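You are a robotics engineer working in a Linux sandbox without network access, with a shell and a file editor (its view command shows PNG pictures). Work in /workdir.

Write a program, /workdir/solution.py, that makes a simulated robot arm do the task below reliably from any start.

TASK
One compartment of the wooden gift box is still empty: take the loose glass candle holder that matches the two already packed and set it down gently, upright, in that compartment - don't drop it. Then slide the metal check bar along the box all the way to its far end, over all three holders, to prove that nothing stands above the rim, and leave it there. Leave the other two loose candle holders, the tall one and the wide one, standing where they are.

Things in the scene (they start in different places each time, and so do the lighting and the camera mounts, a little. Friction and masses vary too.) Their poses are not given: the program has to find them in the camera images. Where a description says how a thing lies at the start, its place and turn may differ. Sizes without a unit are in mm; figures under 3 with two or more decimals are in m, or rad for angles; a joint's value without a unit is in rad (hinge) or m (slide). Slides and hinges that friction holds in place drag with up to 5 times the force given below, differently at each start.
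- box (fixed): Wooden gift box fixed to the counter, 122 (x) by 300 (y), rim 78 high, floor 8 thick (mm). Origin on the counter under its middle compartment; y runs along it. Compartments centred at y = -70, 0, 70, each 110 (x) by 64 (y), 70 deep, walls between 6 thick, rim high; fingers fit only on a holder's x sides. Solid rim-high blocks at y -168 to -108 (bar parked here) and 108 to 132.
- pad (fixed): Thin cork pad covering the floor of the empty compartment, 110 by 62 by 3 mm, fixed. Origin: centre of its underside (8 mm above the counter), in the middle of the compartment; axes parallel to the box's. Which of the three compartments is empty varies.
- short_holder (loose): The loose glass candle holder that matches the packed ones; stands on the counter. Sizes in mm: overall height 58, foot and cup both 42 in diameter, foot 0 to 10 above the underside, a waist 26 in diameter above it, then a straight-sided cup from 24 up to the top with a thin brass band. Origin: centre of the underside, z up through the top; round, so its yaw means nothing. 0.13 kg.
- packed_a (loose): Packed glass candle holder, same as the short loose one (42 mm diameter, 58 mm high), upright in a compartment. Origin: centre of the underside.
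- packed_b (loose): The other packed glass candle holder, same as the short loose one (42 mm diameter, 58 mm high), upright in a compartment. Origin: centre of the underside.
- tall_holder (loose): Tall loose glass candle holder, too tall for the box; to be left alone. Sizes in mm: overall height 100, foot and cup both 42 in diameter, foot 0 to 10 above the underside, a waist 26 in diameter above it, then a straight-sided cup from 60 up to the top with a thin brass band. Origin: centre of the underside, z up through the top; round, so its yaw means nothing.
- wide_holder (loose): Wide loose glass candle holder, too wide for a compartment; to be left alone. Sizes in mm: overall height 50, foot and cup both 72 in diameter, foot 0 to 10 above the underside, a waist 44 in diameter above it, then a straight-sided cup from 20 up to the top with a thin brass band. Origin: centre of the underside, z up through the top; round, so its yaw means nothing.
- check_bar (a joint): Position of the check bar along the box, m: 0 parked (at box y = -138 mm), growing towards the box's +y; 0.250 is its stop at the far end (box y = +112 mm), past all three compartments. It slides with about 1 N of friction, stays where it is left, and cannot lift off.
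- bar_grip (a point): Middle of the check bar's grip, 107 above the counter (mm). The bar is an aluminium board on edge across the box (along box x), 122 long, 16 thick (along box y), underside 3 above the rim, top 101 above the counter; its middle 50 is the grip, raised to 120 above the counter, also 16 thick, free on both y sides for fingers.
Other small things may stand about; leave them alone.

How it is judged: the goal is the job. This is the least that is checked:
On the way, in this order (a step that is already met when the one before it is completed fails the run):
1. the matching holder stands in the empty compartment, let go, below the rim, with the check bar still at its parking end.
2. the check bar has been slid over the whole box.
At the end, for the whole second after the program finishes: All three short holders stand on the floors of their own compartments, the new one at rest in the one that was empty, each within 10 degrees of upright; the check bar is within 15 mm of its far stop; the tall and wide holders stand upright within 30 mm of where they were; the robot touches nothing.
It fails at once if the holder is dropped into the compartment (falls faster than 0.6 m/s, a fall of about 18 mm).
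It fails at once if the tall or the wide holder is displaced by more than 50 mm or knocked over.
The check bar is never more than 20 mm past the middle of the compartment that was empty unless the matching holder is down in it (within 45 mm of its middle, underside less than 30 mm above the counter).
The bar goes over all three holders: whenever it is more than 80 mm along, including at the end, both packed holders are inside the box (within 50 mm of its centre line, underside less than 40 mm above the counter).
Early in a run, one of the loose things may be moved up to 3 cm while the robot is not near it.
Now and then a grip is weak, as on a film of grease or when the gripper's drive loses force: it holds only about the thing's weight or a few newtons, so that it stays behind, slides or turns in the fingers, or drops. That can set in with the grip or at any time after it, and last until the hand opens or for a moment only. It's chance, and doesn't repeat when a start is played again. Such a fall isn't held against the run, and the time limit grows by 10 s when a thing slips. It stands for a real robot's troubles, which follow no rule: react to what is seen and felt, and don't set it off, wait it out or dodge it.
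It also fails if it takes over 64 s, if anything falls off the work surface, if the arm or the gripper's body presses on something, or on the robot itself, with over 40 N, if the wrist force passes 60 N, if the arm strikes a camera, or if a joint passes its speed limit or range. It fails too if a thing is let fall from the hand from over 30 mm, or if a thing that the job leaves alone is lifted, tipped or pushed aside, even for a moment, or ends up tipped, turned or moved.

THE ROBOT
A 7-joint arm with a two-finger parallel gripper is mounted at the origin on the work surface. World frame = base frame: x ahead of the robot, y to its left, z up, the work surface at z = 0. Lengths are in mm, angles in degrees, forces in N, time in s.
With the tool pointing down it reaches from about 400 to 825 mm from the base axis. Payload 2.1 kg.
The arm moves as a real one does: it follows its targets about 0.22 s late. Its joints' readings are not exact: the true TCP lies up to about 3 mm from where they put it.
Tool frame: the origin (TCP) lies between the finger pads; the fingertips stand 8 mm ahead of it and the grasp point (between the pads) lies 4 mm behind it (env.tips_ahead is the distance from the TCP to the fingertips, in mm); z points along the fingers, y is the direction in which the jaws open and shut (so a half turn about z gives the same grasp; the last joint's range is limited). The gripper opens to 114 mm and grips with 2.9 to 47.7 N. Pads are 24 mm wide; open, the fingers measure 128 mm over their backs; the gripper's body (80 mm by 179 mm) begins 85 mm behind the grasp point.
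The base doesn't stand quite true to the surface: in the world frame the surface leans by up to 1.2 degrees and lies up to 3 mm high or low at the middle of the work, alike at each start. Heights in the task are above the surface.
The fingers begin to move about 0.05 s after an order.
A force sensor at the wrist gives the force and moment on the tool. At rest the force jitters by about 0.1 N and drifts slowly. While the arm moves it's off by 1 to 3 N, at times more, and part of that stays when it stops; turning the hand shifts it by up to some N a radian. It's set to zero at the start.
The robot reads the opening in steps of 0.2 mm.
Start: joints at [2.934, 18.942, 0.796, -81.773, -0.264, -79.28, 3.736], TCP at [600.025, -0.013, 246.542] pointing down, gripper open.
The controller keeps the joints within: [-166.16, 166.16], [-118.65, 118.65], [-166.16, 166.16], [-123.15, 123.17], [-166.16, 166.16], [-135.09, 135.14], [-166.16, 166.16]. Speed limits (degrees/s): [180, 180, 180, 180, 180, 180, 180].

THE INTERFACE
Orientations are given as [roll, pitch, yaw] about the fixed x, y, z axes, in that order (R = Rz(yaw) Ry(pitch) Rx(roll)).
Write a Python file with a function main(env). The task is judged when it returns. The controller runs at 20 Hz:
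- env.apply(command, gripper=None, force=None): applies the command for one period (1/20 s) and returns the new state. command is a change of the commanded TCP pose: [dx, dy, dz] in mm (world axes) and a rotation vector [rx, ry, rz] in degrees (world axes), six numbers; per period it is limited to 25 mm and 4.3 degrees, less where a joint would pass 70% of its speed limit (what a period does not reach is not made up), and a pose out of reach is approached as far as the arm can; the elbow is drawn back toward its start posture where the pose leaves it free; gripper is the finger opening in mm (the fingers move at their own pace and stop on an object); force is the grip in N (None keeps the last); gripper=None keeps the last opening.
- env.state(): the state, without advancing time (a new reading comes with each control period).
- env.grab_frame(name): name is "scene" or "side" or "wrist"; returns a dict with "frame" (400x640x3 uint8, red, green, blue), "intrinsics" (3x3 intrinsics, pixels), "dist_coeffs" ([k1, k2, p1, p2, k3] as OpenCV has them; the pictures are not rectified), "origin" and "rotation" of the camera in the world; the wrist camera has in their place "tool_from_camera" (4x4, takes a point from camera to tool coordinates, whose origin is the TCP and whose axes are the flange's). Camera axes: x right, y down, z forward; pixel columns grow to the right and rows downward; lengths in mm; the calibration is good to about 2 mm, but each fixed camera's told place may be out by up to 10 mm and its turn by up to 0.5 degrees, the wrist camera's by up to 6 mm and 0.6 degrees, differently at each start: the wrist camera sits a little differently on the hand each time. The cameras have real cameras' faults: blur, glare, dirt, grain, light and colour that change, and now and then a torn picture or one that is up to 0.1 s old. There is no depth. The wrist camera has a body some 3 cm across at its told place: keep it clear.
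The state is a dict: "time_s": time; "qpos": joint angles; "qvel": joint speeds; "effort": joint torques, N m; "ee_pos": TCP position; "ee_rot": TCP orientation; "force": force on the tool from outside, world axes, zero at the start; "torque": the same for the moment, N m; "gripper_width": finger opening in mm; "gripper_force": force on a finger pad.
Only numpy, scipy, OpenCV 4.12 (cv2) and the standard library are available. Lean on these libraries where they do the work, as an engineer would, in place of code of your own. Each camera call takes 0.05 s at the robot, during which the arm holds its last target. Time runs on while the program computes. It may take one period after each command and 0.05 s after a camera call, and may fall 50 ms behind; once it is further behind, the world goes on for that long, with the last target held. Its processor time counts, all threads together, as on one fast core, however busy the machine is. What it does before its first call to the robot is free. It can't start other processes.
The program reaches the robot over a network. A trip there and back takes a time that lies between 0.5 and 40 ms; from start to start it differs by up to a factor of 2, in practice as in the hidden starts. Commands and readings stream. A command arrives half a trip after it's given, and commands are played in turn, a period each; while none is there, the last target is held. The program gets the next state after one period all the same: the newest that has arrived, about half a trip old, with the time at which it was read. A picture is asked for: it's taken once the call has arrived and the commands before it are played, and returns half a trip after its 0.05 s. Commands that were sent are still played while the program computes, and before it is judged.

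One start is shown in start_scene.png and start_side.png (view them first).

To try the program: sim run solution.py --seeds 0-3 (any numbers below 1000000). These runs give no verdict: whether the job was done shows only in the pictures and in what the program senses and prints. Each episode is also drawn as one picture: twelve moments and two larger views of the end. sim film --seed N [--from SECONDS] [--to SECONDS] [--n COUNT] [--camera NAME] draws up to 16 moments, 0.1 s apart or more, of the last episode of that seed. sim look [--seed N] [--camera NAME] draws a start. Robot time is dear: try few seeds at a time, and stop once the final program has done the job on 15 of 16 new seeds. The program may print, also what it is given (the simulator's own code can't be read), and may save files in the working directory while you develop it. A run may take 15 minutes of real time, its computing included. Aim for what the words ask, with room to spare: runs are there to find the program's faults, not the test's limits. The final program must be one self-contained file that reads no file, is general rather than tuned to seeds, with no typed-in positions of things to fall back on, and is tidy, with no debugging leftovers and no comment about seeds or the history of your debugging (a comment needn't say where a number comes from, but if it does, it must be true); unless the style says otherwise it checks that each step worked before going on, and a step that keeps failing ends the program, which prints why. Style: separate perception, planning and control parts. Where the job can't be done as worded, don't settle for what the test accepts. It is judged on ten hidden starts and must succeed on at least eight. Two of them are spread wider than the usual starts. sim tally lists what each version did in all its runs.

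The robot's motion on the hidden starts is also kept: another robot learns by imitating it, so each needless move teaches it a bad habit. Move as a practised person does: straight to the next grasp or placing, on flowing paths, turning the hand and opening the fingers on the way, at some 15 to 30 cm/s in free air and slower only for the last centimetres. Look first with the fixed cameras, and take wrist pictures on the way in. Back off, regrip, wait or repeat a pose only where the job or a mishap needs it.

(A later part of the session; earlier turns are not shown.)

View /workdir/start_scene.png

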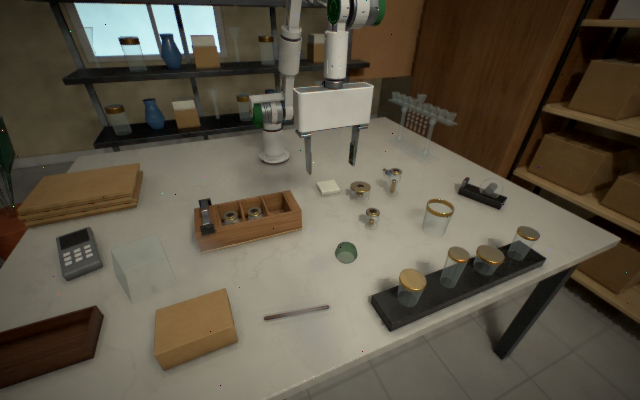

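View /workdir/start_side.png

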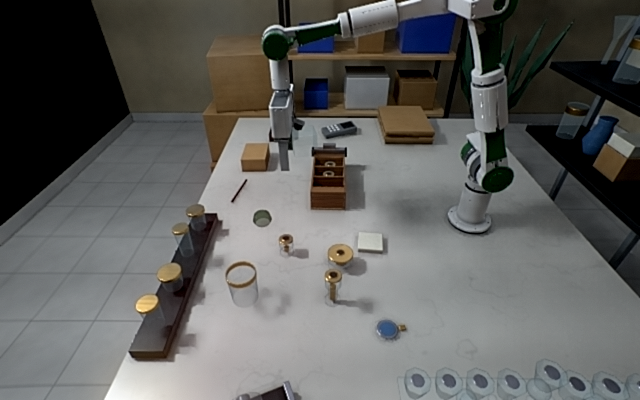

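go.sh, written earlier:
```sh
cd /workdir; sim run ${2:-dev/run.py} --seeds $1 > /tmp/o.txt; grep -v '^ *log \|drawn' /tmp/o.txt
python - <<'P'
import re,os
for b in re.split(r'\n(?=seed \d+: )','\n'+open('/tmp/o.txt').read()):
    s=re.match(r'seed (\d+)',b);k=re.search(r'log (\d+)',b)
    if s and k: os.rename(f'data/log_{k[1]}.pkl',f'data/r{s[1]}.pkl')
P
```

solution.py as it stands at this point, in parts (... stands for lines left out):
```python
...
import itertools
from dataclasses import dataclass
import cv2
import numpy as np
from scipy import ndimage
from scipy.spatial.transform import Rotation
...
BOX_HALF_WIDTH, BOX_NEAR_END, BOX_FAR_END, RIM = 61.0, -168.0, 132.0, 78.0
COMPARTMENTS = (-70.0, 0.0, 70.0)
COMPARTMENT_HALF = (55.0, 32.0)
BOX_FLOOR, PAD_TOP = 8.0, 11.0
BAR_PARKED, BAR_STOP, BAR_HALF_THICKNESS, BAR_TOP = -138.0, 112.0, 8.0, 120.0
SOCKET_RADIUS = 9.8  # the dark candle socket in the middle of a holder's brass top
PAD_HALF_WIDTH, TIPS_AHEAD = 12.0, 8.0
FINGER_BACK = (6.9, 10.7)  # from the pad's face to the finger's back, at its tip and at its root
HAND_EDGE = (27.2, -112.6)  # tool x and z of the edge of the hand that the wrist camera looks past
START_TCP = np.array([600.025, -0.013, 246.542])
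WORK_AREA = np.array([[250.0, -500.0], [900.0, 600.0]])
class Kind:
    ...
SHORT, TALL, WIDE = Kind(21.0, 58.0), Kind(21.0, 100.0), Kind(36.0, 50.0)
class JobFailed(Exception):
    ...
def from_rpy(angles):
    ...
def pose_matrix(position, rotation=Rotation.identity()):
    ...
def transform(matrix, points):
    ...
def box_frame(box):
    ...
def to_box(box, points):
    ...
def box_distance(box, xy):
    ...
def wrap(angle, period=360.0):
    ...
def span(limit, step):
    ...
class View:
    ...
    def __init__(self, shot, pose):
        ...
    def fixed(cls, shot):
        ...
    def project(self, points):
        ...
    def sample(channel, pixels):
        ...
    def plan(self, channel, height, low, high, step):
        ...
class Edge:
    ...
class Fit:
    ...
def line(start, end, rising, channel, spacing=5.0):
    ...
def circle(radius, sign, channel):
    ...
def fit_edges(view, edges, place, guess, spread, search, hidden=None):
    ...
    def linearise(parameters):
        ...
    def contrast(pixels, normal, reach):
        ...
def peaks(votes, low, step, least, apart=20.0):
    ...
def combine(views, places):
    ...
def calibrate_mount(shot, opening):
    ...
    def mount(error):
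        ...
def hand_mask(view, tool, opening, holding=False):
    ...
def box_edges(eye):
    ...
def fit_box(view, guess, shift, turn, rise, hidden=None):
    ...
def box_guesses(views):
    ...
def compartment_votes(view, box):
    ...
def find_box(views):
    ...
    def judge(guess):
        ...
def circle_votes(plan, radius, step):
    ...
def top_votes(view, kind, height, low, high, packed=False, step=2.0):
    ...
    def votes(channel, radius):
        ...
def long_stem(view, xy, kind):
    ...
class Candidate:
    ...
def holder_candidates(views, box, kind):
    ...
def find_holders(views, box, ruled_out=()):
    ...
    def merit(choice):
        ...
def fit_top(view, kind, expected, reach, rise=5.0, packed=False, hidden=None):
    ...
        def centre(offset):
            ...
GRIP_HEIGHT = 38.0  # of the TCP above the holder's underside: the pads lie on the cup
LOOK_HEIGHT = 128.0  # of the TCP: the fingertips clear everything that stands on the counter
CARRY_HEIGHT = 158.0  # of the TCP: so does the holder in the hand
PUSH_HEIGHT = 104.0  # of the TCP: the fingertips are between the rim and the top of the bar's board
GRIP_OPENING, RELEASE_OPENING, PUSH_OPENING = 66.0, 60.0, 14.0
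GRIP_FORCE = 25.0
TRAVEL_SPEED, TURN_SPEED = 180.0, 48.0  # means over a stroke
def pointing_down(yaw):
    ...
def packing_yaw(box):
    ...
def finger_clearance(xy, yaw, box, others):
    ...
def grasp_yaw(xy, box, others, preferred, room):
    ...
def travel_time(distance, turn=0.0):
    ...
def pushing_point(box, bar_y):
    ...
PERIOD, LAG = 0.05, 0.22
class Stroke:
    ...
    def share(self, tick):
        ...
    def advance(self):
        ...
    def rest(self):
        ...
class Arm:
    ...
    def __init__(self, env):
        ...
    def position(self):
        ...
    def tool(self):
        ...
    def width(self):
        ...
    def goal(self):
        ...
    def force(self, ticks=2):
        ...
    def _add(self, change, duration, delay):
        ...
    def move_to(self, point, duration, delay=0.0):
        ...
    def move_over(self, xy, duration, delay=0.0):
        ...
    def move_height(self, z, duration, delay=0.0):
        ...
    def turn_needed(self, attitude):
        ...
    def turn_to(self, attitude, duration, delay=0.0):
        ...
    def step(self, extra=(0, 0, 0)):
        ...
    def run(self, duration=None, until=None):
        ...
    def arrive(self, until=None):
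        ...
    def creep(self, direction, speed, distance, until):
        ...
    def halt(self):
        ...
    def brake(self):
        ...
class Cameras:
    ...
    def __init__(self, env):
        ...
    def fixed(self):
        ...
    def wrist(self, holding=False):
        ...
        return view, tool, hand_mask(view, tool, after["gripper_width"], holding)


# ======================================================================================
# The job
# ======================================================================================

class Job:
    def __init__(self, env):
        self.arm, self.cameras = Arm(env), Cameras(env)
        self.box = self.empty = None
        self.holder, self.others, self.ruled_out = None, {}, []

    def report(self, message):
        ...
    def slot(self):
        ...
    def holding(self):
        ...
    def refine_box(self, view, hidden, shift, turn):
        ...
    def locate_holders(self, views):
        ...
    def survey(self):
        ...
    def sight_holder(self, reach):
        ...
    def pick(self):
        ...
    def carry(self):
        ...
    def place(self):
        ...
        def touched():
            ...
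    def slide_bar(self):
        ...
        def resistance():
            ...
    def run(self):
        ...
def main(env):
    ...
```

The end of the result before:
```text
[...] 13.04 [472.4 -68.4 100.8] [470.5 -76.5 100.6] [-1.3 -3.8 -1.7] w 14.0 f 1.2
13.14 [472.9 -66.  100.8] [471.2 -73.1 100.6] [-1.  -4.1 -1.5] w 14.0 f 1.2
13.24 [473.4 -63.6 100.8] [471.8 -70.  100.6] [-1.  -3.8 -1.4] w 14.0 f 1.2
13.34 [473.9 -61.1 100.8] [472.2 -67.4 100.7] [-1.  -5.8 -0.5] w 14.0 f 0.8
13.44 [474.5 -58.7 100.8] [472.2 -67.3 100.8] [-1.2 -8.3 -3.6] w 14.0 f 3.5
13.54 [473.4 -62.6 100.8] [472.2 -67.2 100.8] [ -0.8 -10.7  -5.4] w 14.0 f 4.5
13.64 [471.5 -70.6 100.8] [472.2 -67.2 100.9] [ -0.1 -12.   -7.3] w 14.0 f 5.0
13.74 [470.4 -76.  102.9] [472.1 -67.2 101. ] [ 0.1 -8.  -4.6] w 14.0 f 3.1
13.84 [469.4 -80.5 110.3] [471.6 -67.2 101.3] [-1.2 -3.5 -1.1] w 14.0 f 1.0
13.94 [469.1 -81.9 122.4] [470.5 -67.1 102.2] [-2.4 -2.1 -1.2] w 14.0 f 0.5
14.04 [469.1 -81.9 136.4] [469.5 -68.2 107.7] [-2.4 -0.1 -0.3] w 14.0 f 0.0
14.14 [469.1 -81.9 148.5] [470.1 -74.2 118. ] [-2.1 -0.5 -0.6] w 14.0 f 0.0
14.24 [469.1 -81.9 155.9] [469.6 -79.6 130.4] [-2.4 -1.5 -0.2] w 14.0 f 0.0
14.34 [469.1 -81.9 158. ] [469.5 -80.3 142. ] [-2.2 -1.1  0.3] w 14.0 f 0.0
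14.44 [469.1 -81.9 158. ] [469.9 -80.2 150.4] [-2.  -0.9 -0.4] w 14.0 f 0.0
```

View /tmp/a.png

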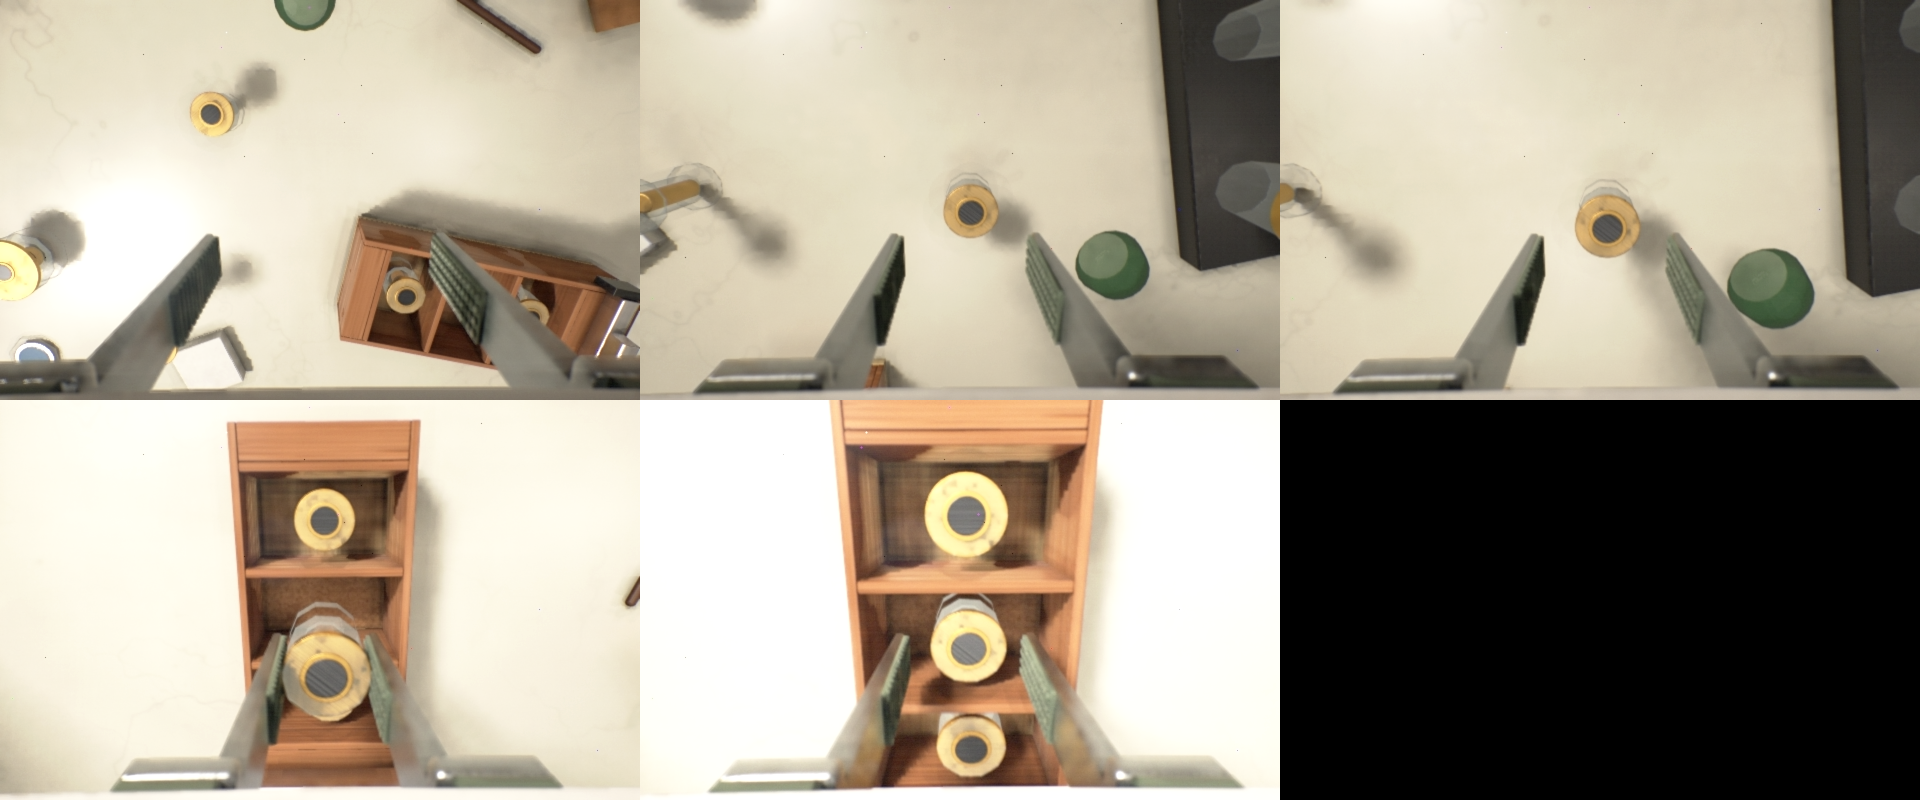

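```bash
cd /workdir; python - <<'E'
s=open('solution.py').read()
a=s.index('class Job:')
s=s[:a]+'''class Mishap(Exception):
    """A step has not worked, but the job can go on after a fresh look."""


class Job:
    def __init__(self, env):
        self.arm, self.cameras = Arm(env), Cameras(env)
        self.box = self.empty = None  # the box's pose, and the box y of the compartment to fill
        self.top = None  # the middle of the short holder's top
        self.others, self.ruled_out = {}, []

    def report(self, message):
        print(f"{self.arm.env.state()['time_s']:5.1f} s  {message}")

    def run(self):
        self.survey()
        for _ in range(6):
            try:
                self.reach_for_holder()
                self.grip()
                self.carry()
                self.set_down()
                break
            except Mishap as mishap:
                self.report(str(mishap))
                if self.find_again():
                    break
        else:
            raise JobFailed("the holder could not be packed in six tries")
        self.report("the holder stands in its compartment")
        self.slide_bar()
        self.report("the bar is at its far stop")

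    # ---- looking

    def packed_top(self):
        """Where the holder's top belongs."""
        return transform(box_frame(self.box), [0, self.empty, PAD_TOP + SHORT.height])

    def refine_box(self, view, hidden, shift, turn):
        fit = fit_box(view, self.box, shift, turn, 5, hidden)
        print('   box',fit.value,'%.2f'%fit.support,fit.error, fit.value-self.box)
        good = fit.support > 0.5 and fit.error[:2].max() < 1.5
        if good:
            self.box = fit.value
        return good

    def locate_holders(self, views):
        places = find_holders(views, self.box, self.ruled_out)
        self.top = np.r_[places.pop(SHORT), SHORT.height] if SHORT in places else None
        self.others = places
        return self.top is not None

    def survey(self):
        for _ in range(4):
            views = self.cameras.fixed()
            found = find_box(views)
            if found is not None:
                self.box, self.empty = found
                if self.locate_holders(views):
                    view, _, hidden = self.cameras.wrist()
                    self.refine_box(view, hidden, 20, 3)
                    self.report(f"box at {self.box.round()}, empty at y = {self.empty}, holder at {self.top.round()}")
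                    return
        raise JobFailed("the fixed cameras show no " + ("short holder" if found else "box with one empty compartment"))

    def sight_holder(self, reach):
        """Update the holder's place from a wrist picture; returns the view and its mask."""
        for _ in range(3):
            view, _, hidden = self.cameras.wrist()
            top = fit_top(view, SHORT, self.top, reach, hidden=hidden)
            print('   top',top,self.arm.position, self.arm.state['time_s'])
            if top is not None:
                self.top = top
                return view, hidden
        self.ruled_out.append(self.top[:2])
        raise Mishap("the short holder is not where it was expected")

    def sees_packed(self, view, hidden):
        top = fit_top(view, SHORT, self.packed_top(), 40, 8, True, hidden)
        print('   placed', None if top is None else to_box(self.box, top) - [0, self.empty, 0], self.arm.position)
        return top is not None and abs(to_box(self.box, top)[1] - self.empty) < 16

    def find_again(self):
        """Let go, back off and look for the holder. True if it has ended up standing in its compartment."""
        arm = self.arm
        lost_at = arm.position[:2]
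        arm.opening = GRIP_OPENING
        arm.run(0.3)
        for height in (LOOK_HEIGHT, 220.0):
            arm.move_height(max(height, arm.goal[2]), travel_time(max(height - arm.goal[2], 0)))
            arm.arrive()
            view, _, hidden = self.cameras.wrist()
            if self.sees_packed(view, hidden):
                return True
            for stand in (0.0, RIM - 6):
                top = fit_top(view, SHORT, np.r_[lost_at, stand + SHORT.height], 90, 8, False, hidden)
                if top is not None and (box_distance(self.box, top) < 0) == (stand > 0):
                    self.top = top
                    return False
        if not self.locate_holders(self.cameras.fixed()):
            raise JobFailed("the short holder is nowhere to be seen standing")
        return False

    # ---- packing

    def holding(self):
        return abs(self.arm.width - 2 * SHORT.radius) < 4

    def reach_for_holder(self):
        """Bring the open fingers round the cup, with two wrist pictures on the way in."""
        arm = self.arm
        yaw = grasp_yaw(self.top, self.box, self.others, packing_yaw(self.box), 25)
        look = self.top + [0, 0, LOOK_HEIGHT - SHORT.height]
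        duration = travel_time(np.linalg.norm(look - arm.goal), np.linalg.norm(arm.turn_needed(pointing_down(yaw))))
        arm.opening = GRIP_OPENING
        arm.move_over(look, duration)
        arm.turn_to(pointing_down(yaw), duration)
        arm.move_height(look[2], duration + 0.2, 0.2)
        arm.run(duration + 0.15)

        view, hidden = self.sight_holder(55)
        for kind, place in self.others.items():
            if np.linalg.norm(place - self.top[:2]) < 150:
                seen = fit_top(view, kind, np.r_[place, kind.height], 40, hidden=hidden)
                print('   other',kind,place,seen)
                self.others[kind] = place if seen is None else seen[:2]
        better = grasp_yaw(self.top, self.box, self.others, yaw, 12)
        adjust = max(self.nudge_time(self.top), abs(better - yaw) / TURN_SPEED)
        wait = max(adjust - 0.45, 0)
        arm.move_over(self.top, adjust)
        arm.turn_to(pointing_down(better), adjust)
        arm.move_height(self.top[2] + 18, 0.6, wait)
        arm.run(wait + 0.45)

        self.sight_holder(35)
        adjust = self.nudge_time(self.top)
        arm.move_over(self.top, adjust)
        arm.move_height(self.top[2] - SHORT.height + GRIP_HEIGHT, 0.6, adjust if adjust > 0.38 else 0)
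        rest = arm.force(4)
        if arm.arrive(lambda: arm.force()[2] - rest[2] > 6):
            arm.halt()
            raise Mishap("the fingers met something on the way down")

    def nudge_time(self, point):
        return 0.3 + np.linalg.norm((point - self.arm.goal)[:2]) / 80

    def grip(self):
        self.arm.opening = 0.0
        self.arm.run(0.7, lambda: self.arm.state["gripper_force"] > 0.6 * GRIP_FORCE)
        if not self.holding():
            raise Mishap("the fingers closed without the holder")

    def carry(self):
        """Lift the holder and bring it over its compartment in one arc."""
        arm = self.arm
        start, slot, attitude = arm.goal, self.packed_top(), pointing_down(packing_yaw(self.box))
        duration = travel_time(np.linalg.norm((slot - start)[:2]), np.linalg.norm(arm.turn_needed(attitude)))
        arm.move_height(max(CARRY_HEIGHT, start[2] + 55), 0.95)
        arm.move_over(slot, duration, 0.55)
        arm.turn_to(attitude, duration, 0.55)
        arm.move_height(self.box[2] + RIM + 28 + GRIP_HEIGHT, 0.7, duration + 0.2)
        if arm.run(duration + 0.7, lambda: not self.holding()):
            arm.brake()
            raise Mishap("the holder has slipped out of the hand")

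    def set_down(self):
        """Line the holder up with the compartment, lower it until it touches, let go and check that it stands."""
        arm = self.arm
        for _ in range(3):
            view, tool, hidden = self.cameras.wrist(holding=True)
            if self.refine_box(view, hidden, 16, 2):
                break
        else:
            raise JobFailed("the wrist camera cannot make out the compartment")
        expected = transform(tool, [0, 0, GRIP_HEIGHT - SHORT.height])
        top = fit_top(view, SHORT, expected - [0, 0, 8], 20, 15, packed=True)
        print('   inhand', None if top is None else top-expected, tool[:3,3])
        target = self.packed_top() - ((expected if top is None else top) - tool[:3, 3])
        adjust = self.nudge_time(target)
        wait = adjust - 0.2 if adjust > 0.38 else 0
        arm.move_over(target, adjust)
        arm.turn_to(pointing_down(packing_yaw(self.box)), adjust)
        arm.move_height(target[2] + 14, 0.85, wait)
        rest = arm.force(4)

        def stopped():
            return arm.force(1)[2] - rest[2] > 3 or not self.holding()

        arm.run(wait + 0.75, stopped) or arm.creep([0, 0, -1], 16, 30, stopped)
        self.report(f"down {arm.position - target} {arm.position} {arm.force(1)-rest}")
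        arm.halt()
        arm.run(0.15)
        arm.opening = RELEASE_OPENING
        arm.run(0.6, lambda: arm.width > 2 * SHORT.radius + 8)
        arm.move_height(self.box[2] + BAR_TOP + TIPS_AHEAD + 18, 0.8)
        arm.run(0.7)
        view, _, hidden = self.cameras.wrist()
        if not self.sees_packed(view, hidden):
            raise Mishap("the holder is not seen standing in its compartment")

    # ---- the check bar

    def slide_bar(self):
        arm = self.arm
        along = box_frame(self.box)[:3, 1]
        start, end = pushing_point(self.box, BAR_PARKED - 14), pushing_point(self.box, BAR_STOP)
        duration = travel_time(np.linalg.norm((start - arm.goal)[:2]))
        arm.opening = PUSH_OPENING
        arm.move_over(start, duration)
        arm.move_height(start[2], 0.55, duration - 0.15)
        arm.run(duration + 0.3)
        rest = arm.force(4)
        def resistance():
            return -(arm.force(1) - rest) @ along
        arm.move_to(end - 12 * along, 1.9)
        arm.run(1.6, lambda: resistance() > 15)
        drag = -(arm.force(8) - rest) @ along
        stopped = arm.creep(along, 25, 34, lambda: resistance() > drag + 4)
        self.report(f"bar {stopped} {(arm.position - end) @ along:.1f} {drag:.1f} {resistance():.1f}")
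        arm.halt()
        arm.move_to(arm.goal - 15 * along, 0.45)
        arm.move_height(CARRY_HEIGHT, 0.7, 0.15)
        arm.arrive()


def main(env):
    try:
        Job(env).run()
    except JobFailed as failure:
        print(f"Stopped: {failure}")
'''
open('solution.py','w').write(s)
E
bash dev/go.sh 1-9
```

```text
seed 1: stopped at 1.04 s: the program stopped with an error, or used up its computing time (1.04 s, 0.78 s of it while the program computed)
  peaks (forces smoothed over 0.04 s; joint_speed as a share of its limit): {'wrist_N': 0.21, 'joint_speed': 0.01}
  printed:
    Traceback (most recent call last):
      File "/workdir/dev/run.py", line 16, in main
        try: m.main(r)
             ~~~~~~^^^
      File "solution.py", line 871, in main
        Job(env).run()
        ~~~~~~~~~~~~^^
      File "solution.py", line 661, in run
        self.reach_for_holder()
        ~~~~~~~~~~~~~~~~~~~~~^^
      File "solution.py", line 755, in reach_for_holder
        yaw = grasp_yaw(self.top, self.box, self.others, packing_yaw(self.box), 25)
      File "solution.py", line 485, in grasp_yaw
        return max(yaws, key=lambda yaw: min(finger_clearance(xy, yaw, box, others), room) - 0.03 * abs(yaw - preferred))
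      File "solution.py", line 485, in <lambda>
        return max(yaws, key=lambda yaw: min(finger_clearance(xy, yaw, box, others), room) - 0.03 * abs(yaw - preferred))
                                             ~~~~~~~~~~~~~~~~^^^^^^^^^^^^^^^^^^^^^^
      File "solution.py", line 477, in finger_clearance
        backs = transform(pose_matrix([*xy, 0], pointing_down(yaw)), backs)[:, :2]
                          ~~~~~~~~~~~^^^^^^^^^^^^^^^^^^^^^^^^^^^^^^
      File "solution.py", line 53, in pose_matrix
        matrix[:3, :3], matrix[:3, 3] = rotation.as_matrix(), position
                        ~~~~~~^^^^^^^
    ValueError: could not broadcast input array from shape (4,) into shape (3,)
       box [ 600.87 -159.36   -1.82   11.69] 0.95 [0.25 0.29 0.77 0.15] [ 3.24  0.45 -1.82 -0.31]
      1.0 s  box at [ 601. -159.   -2.   12.], empty at y = 70.0, holder at [549. 420.  58.]
seed 2: stopped at 1.01 s: the program stopped with an error, or used up its computing time (1.01 s, 0.77 s of it while the program computed)
  peaks (forces smoothed over 0.04 s; joint_speed as a share of its limit): {'wrist_N': 0.21, 'joint_speed': 0.01}
  printed:
    Traceback (most recent call last):
      File "/workdir/dev/run.py", line 16, in main
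        try: m.main(r)
             ~~~~~~^^^
      File "solution.py", line 871, in main
        Job(env).run()
        ~~~~~~~~~~~~^^
      File "solution.py", line 661, in run
        self.reach_for_holder()
        ~~~~~~~~~~~~~~~~~~~~~^^
      File "solution.py", line 755, in reach_for_holder
        yaw = grasp_yaw(self.top, self.box, self.others, packing_yaw(self.box), 25)
      File "solution.py", line 485, in grasp_yaw
        return max(yaws, key=lambda yaw: min(finger_clearance(xy, yaw, box, others), room) - 0.03 * abs(yaw - preferred))
      File "solution.py", line 485, in <lambda>
        return max(yaws, key=lambda yaw: min(finger_clearance(xy, yaw, box, others), room) - 0.03 * abs(yaw - preferred))
                                             ~~~~~~~~~~~~~~~~^^^^^^^^^^^^^^^^^^^^^^
      File "solution.py", line 477, in finger_clearance
        backs = transform(pose_matrix([*xy, 0], pointing_down(yaw)), backs)[:, :2]
                          ~~~~~~~~~~~^^^^^^^^^^^^^^^^^^^^^^^^^^^^^^
      File "solution.py", line 53, in pose_matrix
        matrix[:3, :3], matrix[:3, 3] = rotation.as_matrix(), position
                        ~~~~~~^^^^^^^
    ValueError: could not broadcast input array from shape (4,) into shape (3,)
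       box [476.17 -29.95  -2.22 -10.34] 0.89 [0.49 0.23 0.76 0.2 ] [-11.07  -4.95  -2.22  -0.  ]
      1.0 s  box at [476. -30.  -2. -10.], empty at y = -70.0, holder at [514. 454.  58.]
seed 3: stopped at 1.12 s: the program stopped with an error, or used up its computing time (1.12 s, 0.85 s of it while the program computed)
  peaks (forces smoothed over 0.04 s; joint_speed as a share of its limit): {'wrist_N': 0.21, 'joint_speed': 0.01}
  printed:
    Traceback (most recent call last):
      File "/workdir/dev/run.py", line 16, in main
        try: m.main(r)
             ~~~~~~^^^
      File "solution.py", line 871, in main
        Job(env).run()
        ~~~~~~~~~~~~^^
      File "solution.py", line 661, in run
        self.reach_for_holder()
        ~~~~~~~~~~~~~~~~~~~~~^^
      File "solution.py", line 755, in reach_for_holder
        yaw = grasp_yaw(self.top, self.box, self.others, packing_yaw(self.box), 25)
      File "solution.py", line 485, in grasp_yaw
        return max(yaws, key=lambda yaw: min(finger_clearance(xy, yaw, box, others), room) - 0.03 * abs(yaw - preferred))
      File "solution.py", line 485, in <lambda>
        return max(yaws, key=lambda yaw: min(finger_clearance(xy, yaw, box, others), room) - 0.03 * abs(yaw - preferred))
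                                             ~~~~~~~~~~~~~~~~^^^^^^^^^^^^^^^^^^^^^^
      File "solution.py", line 477, in finger_clearance
        backs = transform(pose_matrix([*xy, 0], pointing_down(yaw)), backs)[:, :2]
                          ~~~~~~~~~~~^^^^^^^^^^^^^^^^^^^^^^^^^^^^^^
      File "solution.py", line 53, in pose_matrix
        matrix[:3, :3], matrix[:3, 3] = rotation.as_matrix(), position
                        ~~~~~~^^^^^^^
    ValueError: could not broadcast input array from shape (4,) into shape (3,)
       box [ 578.12 -203.73   -0.73    2.21] 0.92 [0.25 0.4  0.77 0.16] [ 4.56  0.35 -0.73  1.1 ]
      1.1 s  box at [ 578. -204.   -1.    2.], empty at y = -70.0, holder at [371. 273.  58.]
seed 4: stopped at 1.03 s: the program stopped with an error, or used up its computing time (1.03 s, 0.77 s of it while the program computed)
  peaks (forces smoothed over 0.04 s; joint_speed as a share of its limit): {'wrist_N': 0.21, 'joint_speed': 0.01}
  printed:
    Traceback (most recent call last):
      File "/workdir/dev/run.py", line 16, in main
        try: m.main(r)
             ~~~~~~^^^
      File "solution.py", line 871, in main
        Job(env).run()
        ~~~~~~~~~~~~^^
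      File "solution.py", line 661, in run
        self.reach_for_holder()
        ~~~~~~~~~~~~~~~~~~~~~^^
      File "solution.py", line 755, in reach_for_holder
        yaw = grasp_yaw(self.top, self.box, self.others, packing_yaw(self.box), 25)
      File "solution.py", line 485, in grasp_yaw
        return max(yaws, key=lambda yaw: min(finger_clearance(xy, yaw, box, others), room) - 0.03 * abs(yaw - preferred))
      File "solution.py", line 485, in <lambda>
        return max(yaws, key=lambda yaw: min(finger_clearance(xy, yaw, box, others), room) - 0.03 * abs(yaw - preferred))
                                             ~~~~~~~~~~~~~~~~^^^^^^^^^^^^^^^^^^^^^^
      File "solution.py", line 477, in finger_clearance
        backs = transform(pose_matrix([*xy, 0], pointing_down(yaw)), backs)[:, :2]
                          ~~~~~~~~~~~^^^^^^^^^^^^^^^^^^^^^^^^^^^^^^
      File "solution.py", line 53, in pose_matrix
        matrix[:3, :3], matrix[:3, 3] = rotation.as_matrix(), position
                        ~~~~~~^^^^^^^
    ValueError: could not broadcast input array from shape (4,) into shape (3,)
       box [ 537.44 -159.96    0.89   -9.97] 0.63 [0.39 0.54 1.44 0.2 ] [4.41 0.04 0.89 0.36]
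      1.0 s  box at [ 537. -160.    1.  -10.], empty at y = 70.0, holder at [525.  98.  58.]
seed 5: stopped at 0.98 s: the program stopped with an error, or used up its computing time (0.98 s, 0.74 s of it while the program computed)
  peaks (forces smoothed over 0.04 s; joint_speed as a share of its limit): {'wrist_N': 0.21, 'joint_speed': 0.01}
  printed:
    Traceback (most recent call last):
      File "/workdir/dev/run.py", line 16, in main
        try: m.main(r)
             ~~~~~~^^^
      File "solution.py", line 871, in main
        Job(env).run()
        ~~~~~~~~~~~~^^
      File "solution.py", line 661, in run
        self.reach_for_holder()
        ~~~~~~~~~~~~~~~~~~~~~^^
      File "solution.py", line 755, in reach_for_holder
        yaw = grasp_yaw(self.top, self.box, self.others, packing_yaw(self.box), 25)
      File "solution.py", line 485, in grasp_yaw
        return max(yaws, key=lambda yaw: min(finger_clearance(xy, yaw, box, others), room) - 0.03 * abs(yaw - preferred))
      File "solution.py", line 485, in <lambda>
        return max(yaws, key=lambda yaw: min(finger_clearance(xy, yaw, box, others), room) - 0.03 * abs(yaw - preferred))
                                             ~~~~~~~~~~~~~~~~^^^^^^^^^^^^^^^^^^^^^^
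      File "solution.py", line 477, in finger_clearance
        backs = transform(pose_matrix([*xy, 0], pointing_down(yaw)), backs)[:, :2]
                          ~~~~~~~~~~~^^^^^^^^^^^^^^^^^^^^^^^^^^^^^^
      File "solution.py", line 53, in pose_matrix
        matrix[:3, :3], matrix[:3, 3] = rotation.as_matrix(), position
                        ~~~~~~^^^^^^^
    ValueError: could not broadcast input array from shape (4,) into shape (3,)
       box [533.29   7.17  -4.01  -5.51] 0.54 [0.69 0.29 1.17 0.28] [ 8.89  1.62 -4.01  0.67]
      1.0 s  box at [533.   7.  -4.  -6.], empty at y = 0.0, holder at [664. 191.  58.]
seed 6: stopped at 1.00 s: the program stopped with an error, or used up its computing time (1.0 s, 0.73 s of it while the program computed)
  peaks (forces smoothed over 0.04 s; joint_speed as a share of its limit): {'wrist_N': 0.21, 'joint_speed': 0.01}
  printed:
    Traceback (most recent call last):
      File "/workdir/dev/run.py", line 16, in main
        try: m.main(r)
             ~~~~~~^^^
      File "solution.py", line 871, in main
        Job(env).run()
        ~~~~~~~~~~~~^^
      File "solution.py", line 661, in run
        self.reach_for_holder()
        ~~~~~~~~~~~~~~~~~~~~~^^
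      File "solution.py", line 755, in reach_for_holder
        yaw = grasp_yaw(self.top, self.box, self.others, packing_yaw(self.box), 25)
      File "solution.py", line 485, in grasp_yaw
        return max(yaws, key=lambda yaw: min(finger_clearance(xy, yaw, box, others), room) - 0.03 * abs(yaw - preferred))
      File "solution.py", line 485, in <lambda>
        return max(yaws, key=lambda yaw: min(finger_clearance(xy, yaw, box, others), room) - 0.03 * abs(yaw - preferred))
                                             ~~~~~~~~~~~~~~~~^^^^^^^^^^^^^^^^^^^^^^
      File "solution.py", line 477, in finger_clearance
        backs = transform(pose_matrix([*xy, 0], pointing_down(yaw)), backs)[:, :2]
                          ~~~~~~~~~~~^^^^^^^^^^^^^^^^^^^^^^^^^^^^^^
      File "solution.py", line 53, in pose_matrix
        matrix[:3, :3], matrix[:3, 3] = rotation.as_matrix(), position
                        ~~~~~~^^^^^^^
    ValueError: could not broadcast input array from shape (4,) into shape (3,)
       box [ 441.88 -200.59   -5.68   -3.15] 0.89 [0.92 0.49 1.55 0.22] [-5.8  -0.72 -5.68  0.08]
      1.0 s  box at [ 442. -201.   -6.   -3.], empty at y = -70.0, holder at [486. 309.  58.]
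seed 7: stopped at 0.99 s: the program stopped with an error, or used up its computing time (0.99 s, 0.72 s of it while the program computed)
  peaks (forces smoothed over 0.04 s; joint_speed as a share of its limit): {'wrist_N': 0.21, 'joint_speed': 0.01}
  printed:
    Traceback (most recent call last):
      File "/workdir/dev/run.py", line 16, in main
        try: m.main(r)
             ~~~~~~^^^
      File "solution.py", line 871, in main
        Job(env).run()
        ~~~~~~~~~~~~^^
      File "solution.py", line 661, in run
        self.reach_for_holder()
        ~~~~~~~~~~~~~~~~~~~~~^^
      File "solution.py", line 755, in reach_for_holder
        yaw = grasp_yaw(self.top, self.box, self.others, packing_yaw(self.box), 25)
      File "solution.py", line 485, in grasp_yaw
        return max(yaws, key=lambda yaw: min(finger_clearance(xy, yaw, box, others), room) - 0.03 * abs(yaw - preferred))
      File "solution.py", line 485, in <lambda>
        return max(yaws, key=lambda yaw: min(finger_clearance(xy, yaw, box, others), room) - 0.03 * abs(yaw - preferred))
                                             ~~~~~~~~~~~~~~~~^^^^^^^^^^^^^^^^^^^^^^
      File "solution.py", line 477, in finger_clearance
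        backs = transform(pose_matrix([*xy, 0], pointing_down(yaw)), backs)[:, :2]
                          ~~~~~~~~~~~^^^^^^^^^^^^^^^^^^^^^^^^^^^^^^
      File "solution.py", line 53, in pose_matrix
        matrix[:3, :3], matrix[:3, 3] = rotation.as_matrix(), position
                        ~~~~~~^^^^^^^
    ValueError: could not broadcast input array from shape (4,) into shape (3,)
       box [ 494.52 -175.38    0.62   -6.49] 0.89 [0.59 0.39 1.49 0.19] [ 3.06 -5.43  0.62  0.65]
      1.0 s  box at [ 495. -175.    1.   -6.], empty at y = -70.0, holder at [478. 138.  58.]
seed 8: stopped at 0.97 s: the program stopped with an error, or used up its computing time (0.97 s, 0.7 s of it while the program computed)
  peaks (forces smoothed over 0.04 s; joint_speed as a share of its limit): {'wrist_N': 0.21, 'joint_speed': 0.01}
  printed:
    Traceback (most recent call last):
      File "/workdir/dev/run.py", line 16, in main
        try: m.main(r)
             ~~~~~~^^^
      File "solution.py", line 871, in main
        Job(env).run()
        ~~~~~~~~~~~~^^
      File "solution.py", line 661, in run
        self.reach_for_holder()
        ~~~~~~~~~~~~~~~~~~~~~^^
      File "solution.py", line 755, in reach_for_holder
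        yaw = grasp_yaw(self.top, self.box, self.others, packing_yaw(self.box), 25)
      File "solution.py", line 485, in grasp_yaw
        return max(yaws, key=lambda yaw: min(finger_clearance(xy, yaw, box, others), room) - 0.03 * abs(yaw - preferred))
      File "solution.py", line 485, in <lambda>
        return max(yaws, key=lambda yaw: min(finger_clearance(xy, yaw, box, others), room) - 0.03 * abs(yaw - preferred))
                                             ~~~~~~~~~~~~~~~~^^^^^^^^^^^^^^^^^^^^^^
      File "solution.py", line 477, in finger_clearance
        backs = transform(pose_matrix([*xy, 0], pointing_down(yaw)), backs)[:, :2]
                          ~~~~~~~~~~~^^^^^^^^^^^^^^^^^^^^^^^^^^^^^^
      File "solution.py", line 53, in pose_matrix
        matrix[:3, :3], matrix[:3, 3] = rotation.as_matrix(), position
                        ~~~~~~^^^^^^^
    ValueError: could not broadcast input array from shape (4,) into shape (3,)
       box [ 542.38 -180.4     1.57    7.42] 0.89 [0.33 0.36 0.85 0.17] [4.6  3.11 1.57 0.26]
      0.9 s  box at [ 542. -180.    2.    7.], empty at y = -70.0, holder at [594. 251.  58.]
seed 9: stopped at 0.96 s: the program stopped with an error, or used up its computing time (0.96 s, 0.69 s of it while the program computed)
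  peaks (forces smoothed over 0.04 s; joint_speed as a share of its limit): {'wrist_N': 0.21, 'joint_speed': 0.01}
  printed:
    Traceback (most recent call last):
      File "/workdir/dev/run.py", line 16, in main
        try: m.main(r)
             ~~~~~~^^^
      File "solution.py", line 871, in main
        Job(env).run()
        ~~~~~~~~~~~~^^
      File "solution.py", line 661, in run
        self.reach_for_holder()
        ~~~~~~~~~~~~~~~~~~~~~^^
      File "solution.py", line 755, in reach_for_holder
        yaw = grasp_yaw(self.top, self.box, self.others, packing_yaw(self.box), 25)
      File "solution.py", line 485, in grasp_yaw
        return max(yaws, key=lambda yaw: min(finger_clearance(xy, yaw, box, others), room) - 0.03 * abs(yaw - preferred))
      File "solution.py", line 485, in <lambda>
        return max(yaws, key=lambda yaw: min(finger_clearance(xy, yaw, box, others), room) - 0.03 * abs(yaw - preferred))
                                             ~~~~~~~~~~~~~~~~^^^^^^^^^^^^^^^^^^^^^^
      File "solution.py", line 477, in finger_clearance
        backs = transform(pose_matrix([*xy, 0], pointing_down(yaw)), backs)[:, :2]
                          ~~~~~~~~~~~^^^^^^^^^^^^^^^^^^^^^^^^^^^^^^
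      File "solution.py", line 53, in pose_matrix
        matrix[:3, :3], matrix[:3, 3] = rotation.as_matrix(), position
                        ~~~~~~^^^^^^^
    ValueError: could not broadcast input array from shape (4,) into shape (3,)
       box [ 458.46 -263.67   -1.37    7.42] 0.92 [0.62 0.76 1.18 0.3 ] [-7.79 -9.4  -1.37  0.32]
      0.9 s  box at [ 458. -264.   -1.    7.], empty at y = 0.0, holder at [521. 298.  58.]
9 run
```

```bash
cd /workdir; sed -i 's/pose_matrix(\[\*xy, 0\], pointing_down/pose_matrix([*xy[:2], 0], pointing_down/' solution.py; bash dev/go.sh 1 | tee /tmp/p.txt; grep -q Traceback /tmp/p.txt || bash dev/go.sh 2-7
```

```text
seed 1: ran (18.24 s, 0.77 s of it while the program computed)
  peaks (forces smoothed over 0.04 s; joint_speed as a share of its limit): {'wrist_N': 11.66, 'joint_speed': 0.24}
  printed:
       box [ 600.93 -159.38   -1.77   11.7 ] 0.94 [0.25 0.29 0.78 0.15] [ 3.29  0.43 -1.77 -0.31]
      1.0 s  box at [ 601. -159.   -2.   12.], empty at y = 70.0, holder at [549. 420.  58.]
       top [547.33 423.35  56.95] [547.64 417.08 138.41] 3.4667
       top [546.91 421.01  57.29] [550.59 421.62 114.34] 4.0167
       box [ 600.56 -160.89   -3.09   11.82] 0.85 [0.46 0.25 0.74 0.27] [-0.37 -1.51 -1.32  0.12]
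       inhand [ 0.34 -3.02  0.6 ] [586.53 -89.77 152.48]
     10.3 s  down [ 0.18 -0.02  5.7 ] [586.05 -89.37  51.01] [-0.13  0.25  4.89]
       placed [ 0.44 -1.63 83.13] [587.25 -89.52 106.31]
     11.4 s  the holder stands in its compartment
     15.8 s  bar True 2.3 3.8 8.8
     16.9 s  the bar is at its far stop
1 run
seed 2: ran (17.88 s, 0.75 s of it while the program computed)
  peaks (forces smoothed over 0.04 s; joint_speed as a share of its limit): {'wrist_N': 11.4, 'joint_speed': 0.2}
  printed:
       box [476.31 -29.98  -1.92 -10.33] 0.90 [0.47 0.22 0.73 0.2 ] [-10.94  -4.98  -1.92   0.01]
      1.0 s  box at [476. -30.  -2. -10.], empty at y = -70.0, holder at [514. 454.  58.]
       top [521.9  467.36  56.61] [515.21 449.39 136.18] 3.575
       top [522.79 465.82  56.12] [519.05 459.95 111.44] 4.1583
       box [477.5  -29.55  -1.36 -10.25] 1.00 [0.17 0.18 0.59 0.16] [1.2  0.43 0.56 0.08]
       inhand [-0.42 -0.28  0.49] [465.05 -98.22 153.03]
     10.7 s  down [0.07 0.06 3.53] [465.62 -98.1   50.69] [0.62 1.39 5.31]
       placed [ 0.21  0.37 73.59] [466.11 -98.28 108.23]
     11.8 s  the holder stands in its compartment
     15.4 s  bar True 0.6 4.9 9.5
     16.6 s  the bar is at its far stop
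seed 3: ran (17.65 s, 0.82 s of it while the program computed)
  peaks (forces smoothed over 0.04 s; joint_speed as a share of its limit): {'wrist_N': 9.72, 'joint_speed': 0.25}
  printed:
       box [ 578.12 -203.75   -0.71    2.21] 0.92 [0.25 0.4  0.77 0.16] [ 4.55  0.33 -0.71  1.09]
      1.1 s  box at [ 578. -204.   -1.    2.], empty at y = -70.0, holder at [371. 273.  58.]
       top [393.47 267.59  57.16] [372.77 271.26 141.9 ] 3.225
       top [393.74 267.65  56.49] [384.95 268.66 111.79] 3.9167
       box [ 578.12 -204.68   -2.34    2.3 ] 0.99 [0.17 0.18 0.58 0.17] [ 0.01 -0.94 -1.63  0.09]
       inhand [-0.16  1.61  3.19] [ 580.14 -271.81  152.25]
     10.4 s  down [ 0.1  -0.02  6.66] [ 581.19 -276.25   50.13] [-0.05  0.32  3.14]
       placed [-0.03 -0.75 74.97] [ 581.69 -276.5   106.71]
     11.6 s  the holder stands in its compartment
     15.2 s  bar True 1.9 3.1 7.1
     16.3 s  the bar is at its far stop
seed 4: ran (24.78 s, 0.74 s of it while the program computed)
  peaks (forces smoothed over 0.04 s; joint_speed as a share of its limit): {'wrist_N': 9.95, 'joint_speed': 0.38}
  printed:
       box [ 537.42 -160.01    0.99   -9.97] 0.63 [0.39 0.56 1.47 0.19] [ 4.38 -0.    0.99  0.36]
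      1.0 s  box at [ 537. -160.    1.  -10.], empty at y = 70.0, holder at [525.  98.  58.]
       top [525.66  96.33  57.22] [525.1   99.16 149.28] 2.7917
       other Kind(radius=36.0, height=50.0) [585.11 220.95] [585.89 216.82  50.45]
       top [525.54  97.06  57.3 ] [525.72  95.95 113.1 ] 3.3333
      5.4 s  the holder has slipped out of the hand
       placed None [526.01  93.38 142.6 ]
       top [522.78  96.93  57.48] [525.11  96.91 141.93] 6.975
       other Kind(radius=36.0, height=50.0) [585.89 216.82] [585.79 217.02  50.66]
       top [522.87  98.    55.31] [523.14  97.06 113.54] 7.525
      9.6 s  the holder has slipped out of the hand
       placed None [523.45  93.85 142.05]
       top [516.76  96.77  56.54] [520.22  96.01 141.57] 11.1583
       other Kind(radius=36.0, height=50.0) [585.79 217.02] [584.43 217.22  49.54]
       top [517.93  96.63  56.59] [517.39  96.77 113.07] 11.7
       box [ 536.58 -167.57   -6.38   -9.93] 0.59 [0.73 0.36 1.14 0.37] [-0.83 -7.57 -7.38  0.04]
       inhand [-0.69 -0.51 -0.18] [548.24 -88.38 153.43]
     16.7 s  down [0.1  0.05 6.14] [549.46 -98.08  48.94] [0.09 1.09 5.56]
       placed [-0.11 -0.4  74.48] [550.24 -98.2  103.47]
     17.8 s  the holder stands in its compartment
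     22.3 s  bar True 6.9 2.6 6.8
     23.4 s  the bar is at its far stop
seed 5: ran (15.97 s, 0.73 s of it while the program computed)
  peaks (forces smoothed over 0.04 s; joint_speed as a share of its limit): {'wrist_N': 13.62, 'joint_speed': 0.34}
  printed:
       box [533.24   7.13  -3.96  -5.46] 0.56 [0.6  0.29 1.08 0.28] [ 8.84  1.58 -3.96  0.72]
      1.0 s  box at [533.   7.  -4.  -5.], empty at y = 0.0, holder at [664. 191.  58.]
       top [665.4  193.3   57.06] [663.14 190.91 146.37] 2.8583
       top [665.19 193.52  56.21] [665.62 190.83 112.19] 3.3917
       box [527.84   4.21  -6.51  -5.29] 0.98 [0.25 0.17 0.57 0.17] [-5.39 -2.91 -2.55  0.17]
       inhand [-0.11 -0.77 -0.57] [535.46  10.06 151.29]
      8.4 s  down [0.16 0.08 5.25] [528.1    5.05  48.31] [-1.36  0.86  7.56]
       placed [ 0.63 -0.37 78.43] [529.4    5.4  104.37]
      9.5 s  the holder stands in its compartment
     13.5 s  bar True 3.9 3.1 7.2
     14.6 s  the bar is at its far stop
seed 6: ran (17.5 s, 0.73 s of it while the program computed)
  peaks (forces smoothed over 0.04 s; joint_speed as a share of its limit): {'wrist_N': 14.21, 'joint_speed': 0.25}
  printed:
       box [ 441.94 -200.54   -5.55   -3.13] 0.88 [0.9  0.49 1.52 0.22] [-5.74 -0.67 -5.55  0.1 ]
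      1.0 s  box at [ 442. -201.   -6.   -3.], empty at y = -70.0, holder at [486. 309.  58.]
       top [484.56 308.1   54.72] [485.97 308.12 143.79] 3.0333
       other Kind(radius=21.0, height=100.0) [535.88 369.12] [532.98 368.5   95.88]
       other Kind(radius=36.0, height=50.0) [543.92 182.93] [543.06 184.    49.52]
       top [485.05 305.76  54.79] [487.03 305.16 112.12] 3.575
       box [ 444.98 -200.36   -0.69   -3.12] 0.98 [0.17 0.18 0.56 0.17] [3.04 0.18 4.87 0.02]
       inhand [-0.84  0.92  2.38] [ 438.7  -268.88  151.03]
     10.3 s  down [0.09 0.07 3.11] [ 442.14 -271.11   49.05] [0.21 0.05 6.26]
       placed [-0.1  -0.03 72.12] [ 442.33 -271.21  106.85]
     11.5 s  the holder stands in its compartment
     15.1 s  bar True 1.7 3.8 8.2
     16.2 s  the bar is at its far stop
seed 7: ran (16.87 s, 0.7 s of it while the program computed)
  peaks (forces smoothed over 0.04 s; joint_speed as a share of its limit): {'wrist_N': 13.64, 'joint_speed': 0.35}
  printed:
       box [ 494.56 -175.67    0.89   -6.57] 0.90 [0.57 0.39 1.42 0.19] [ 3.09 -5.72  0.89  0.57]
      0.9 s  box at [ 495. -176.    1.   -7.], empty at y = -70.0, holder at [478. 138.  58.]
       top [480.04 133.38  57.22] [477.65 137.88 146.78] 2.85
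       other Kind(radius=36.0, height=50.0) [583.92 233.65] [584.41 231.99  52.43]
       top [480.23 132.98  56.25] [479.42 134.86 112.97] 3.3917
       box [ 494.5  -174.15    3.21   -6.47] 0.85 [0.17 0.23 0.62 0.18] [-0.05  1.53  2.32  0.11]
       inhand [-0.22  0.71  4.6 ] [ 486.12 -243.08  153.13]
      9.3 s  down [0.04 0.04 1.68] [ 486.89 -244.37   49.28] [-0.14  0.58  3.87]
       placed [ 0.27  0.62 72.7 ] [ 487.15 -244.53  109.23]
     10.5 s  the holder stands in its compartment
     14.4 s  bar True 1.0 4.6 9.5
     15.5 s  the bar is at its far stop
6 run
```

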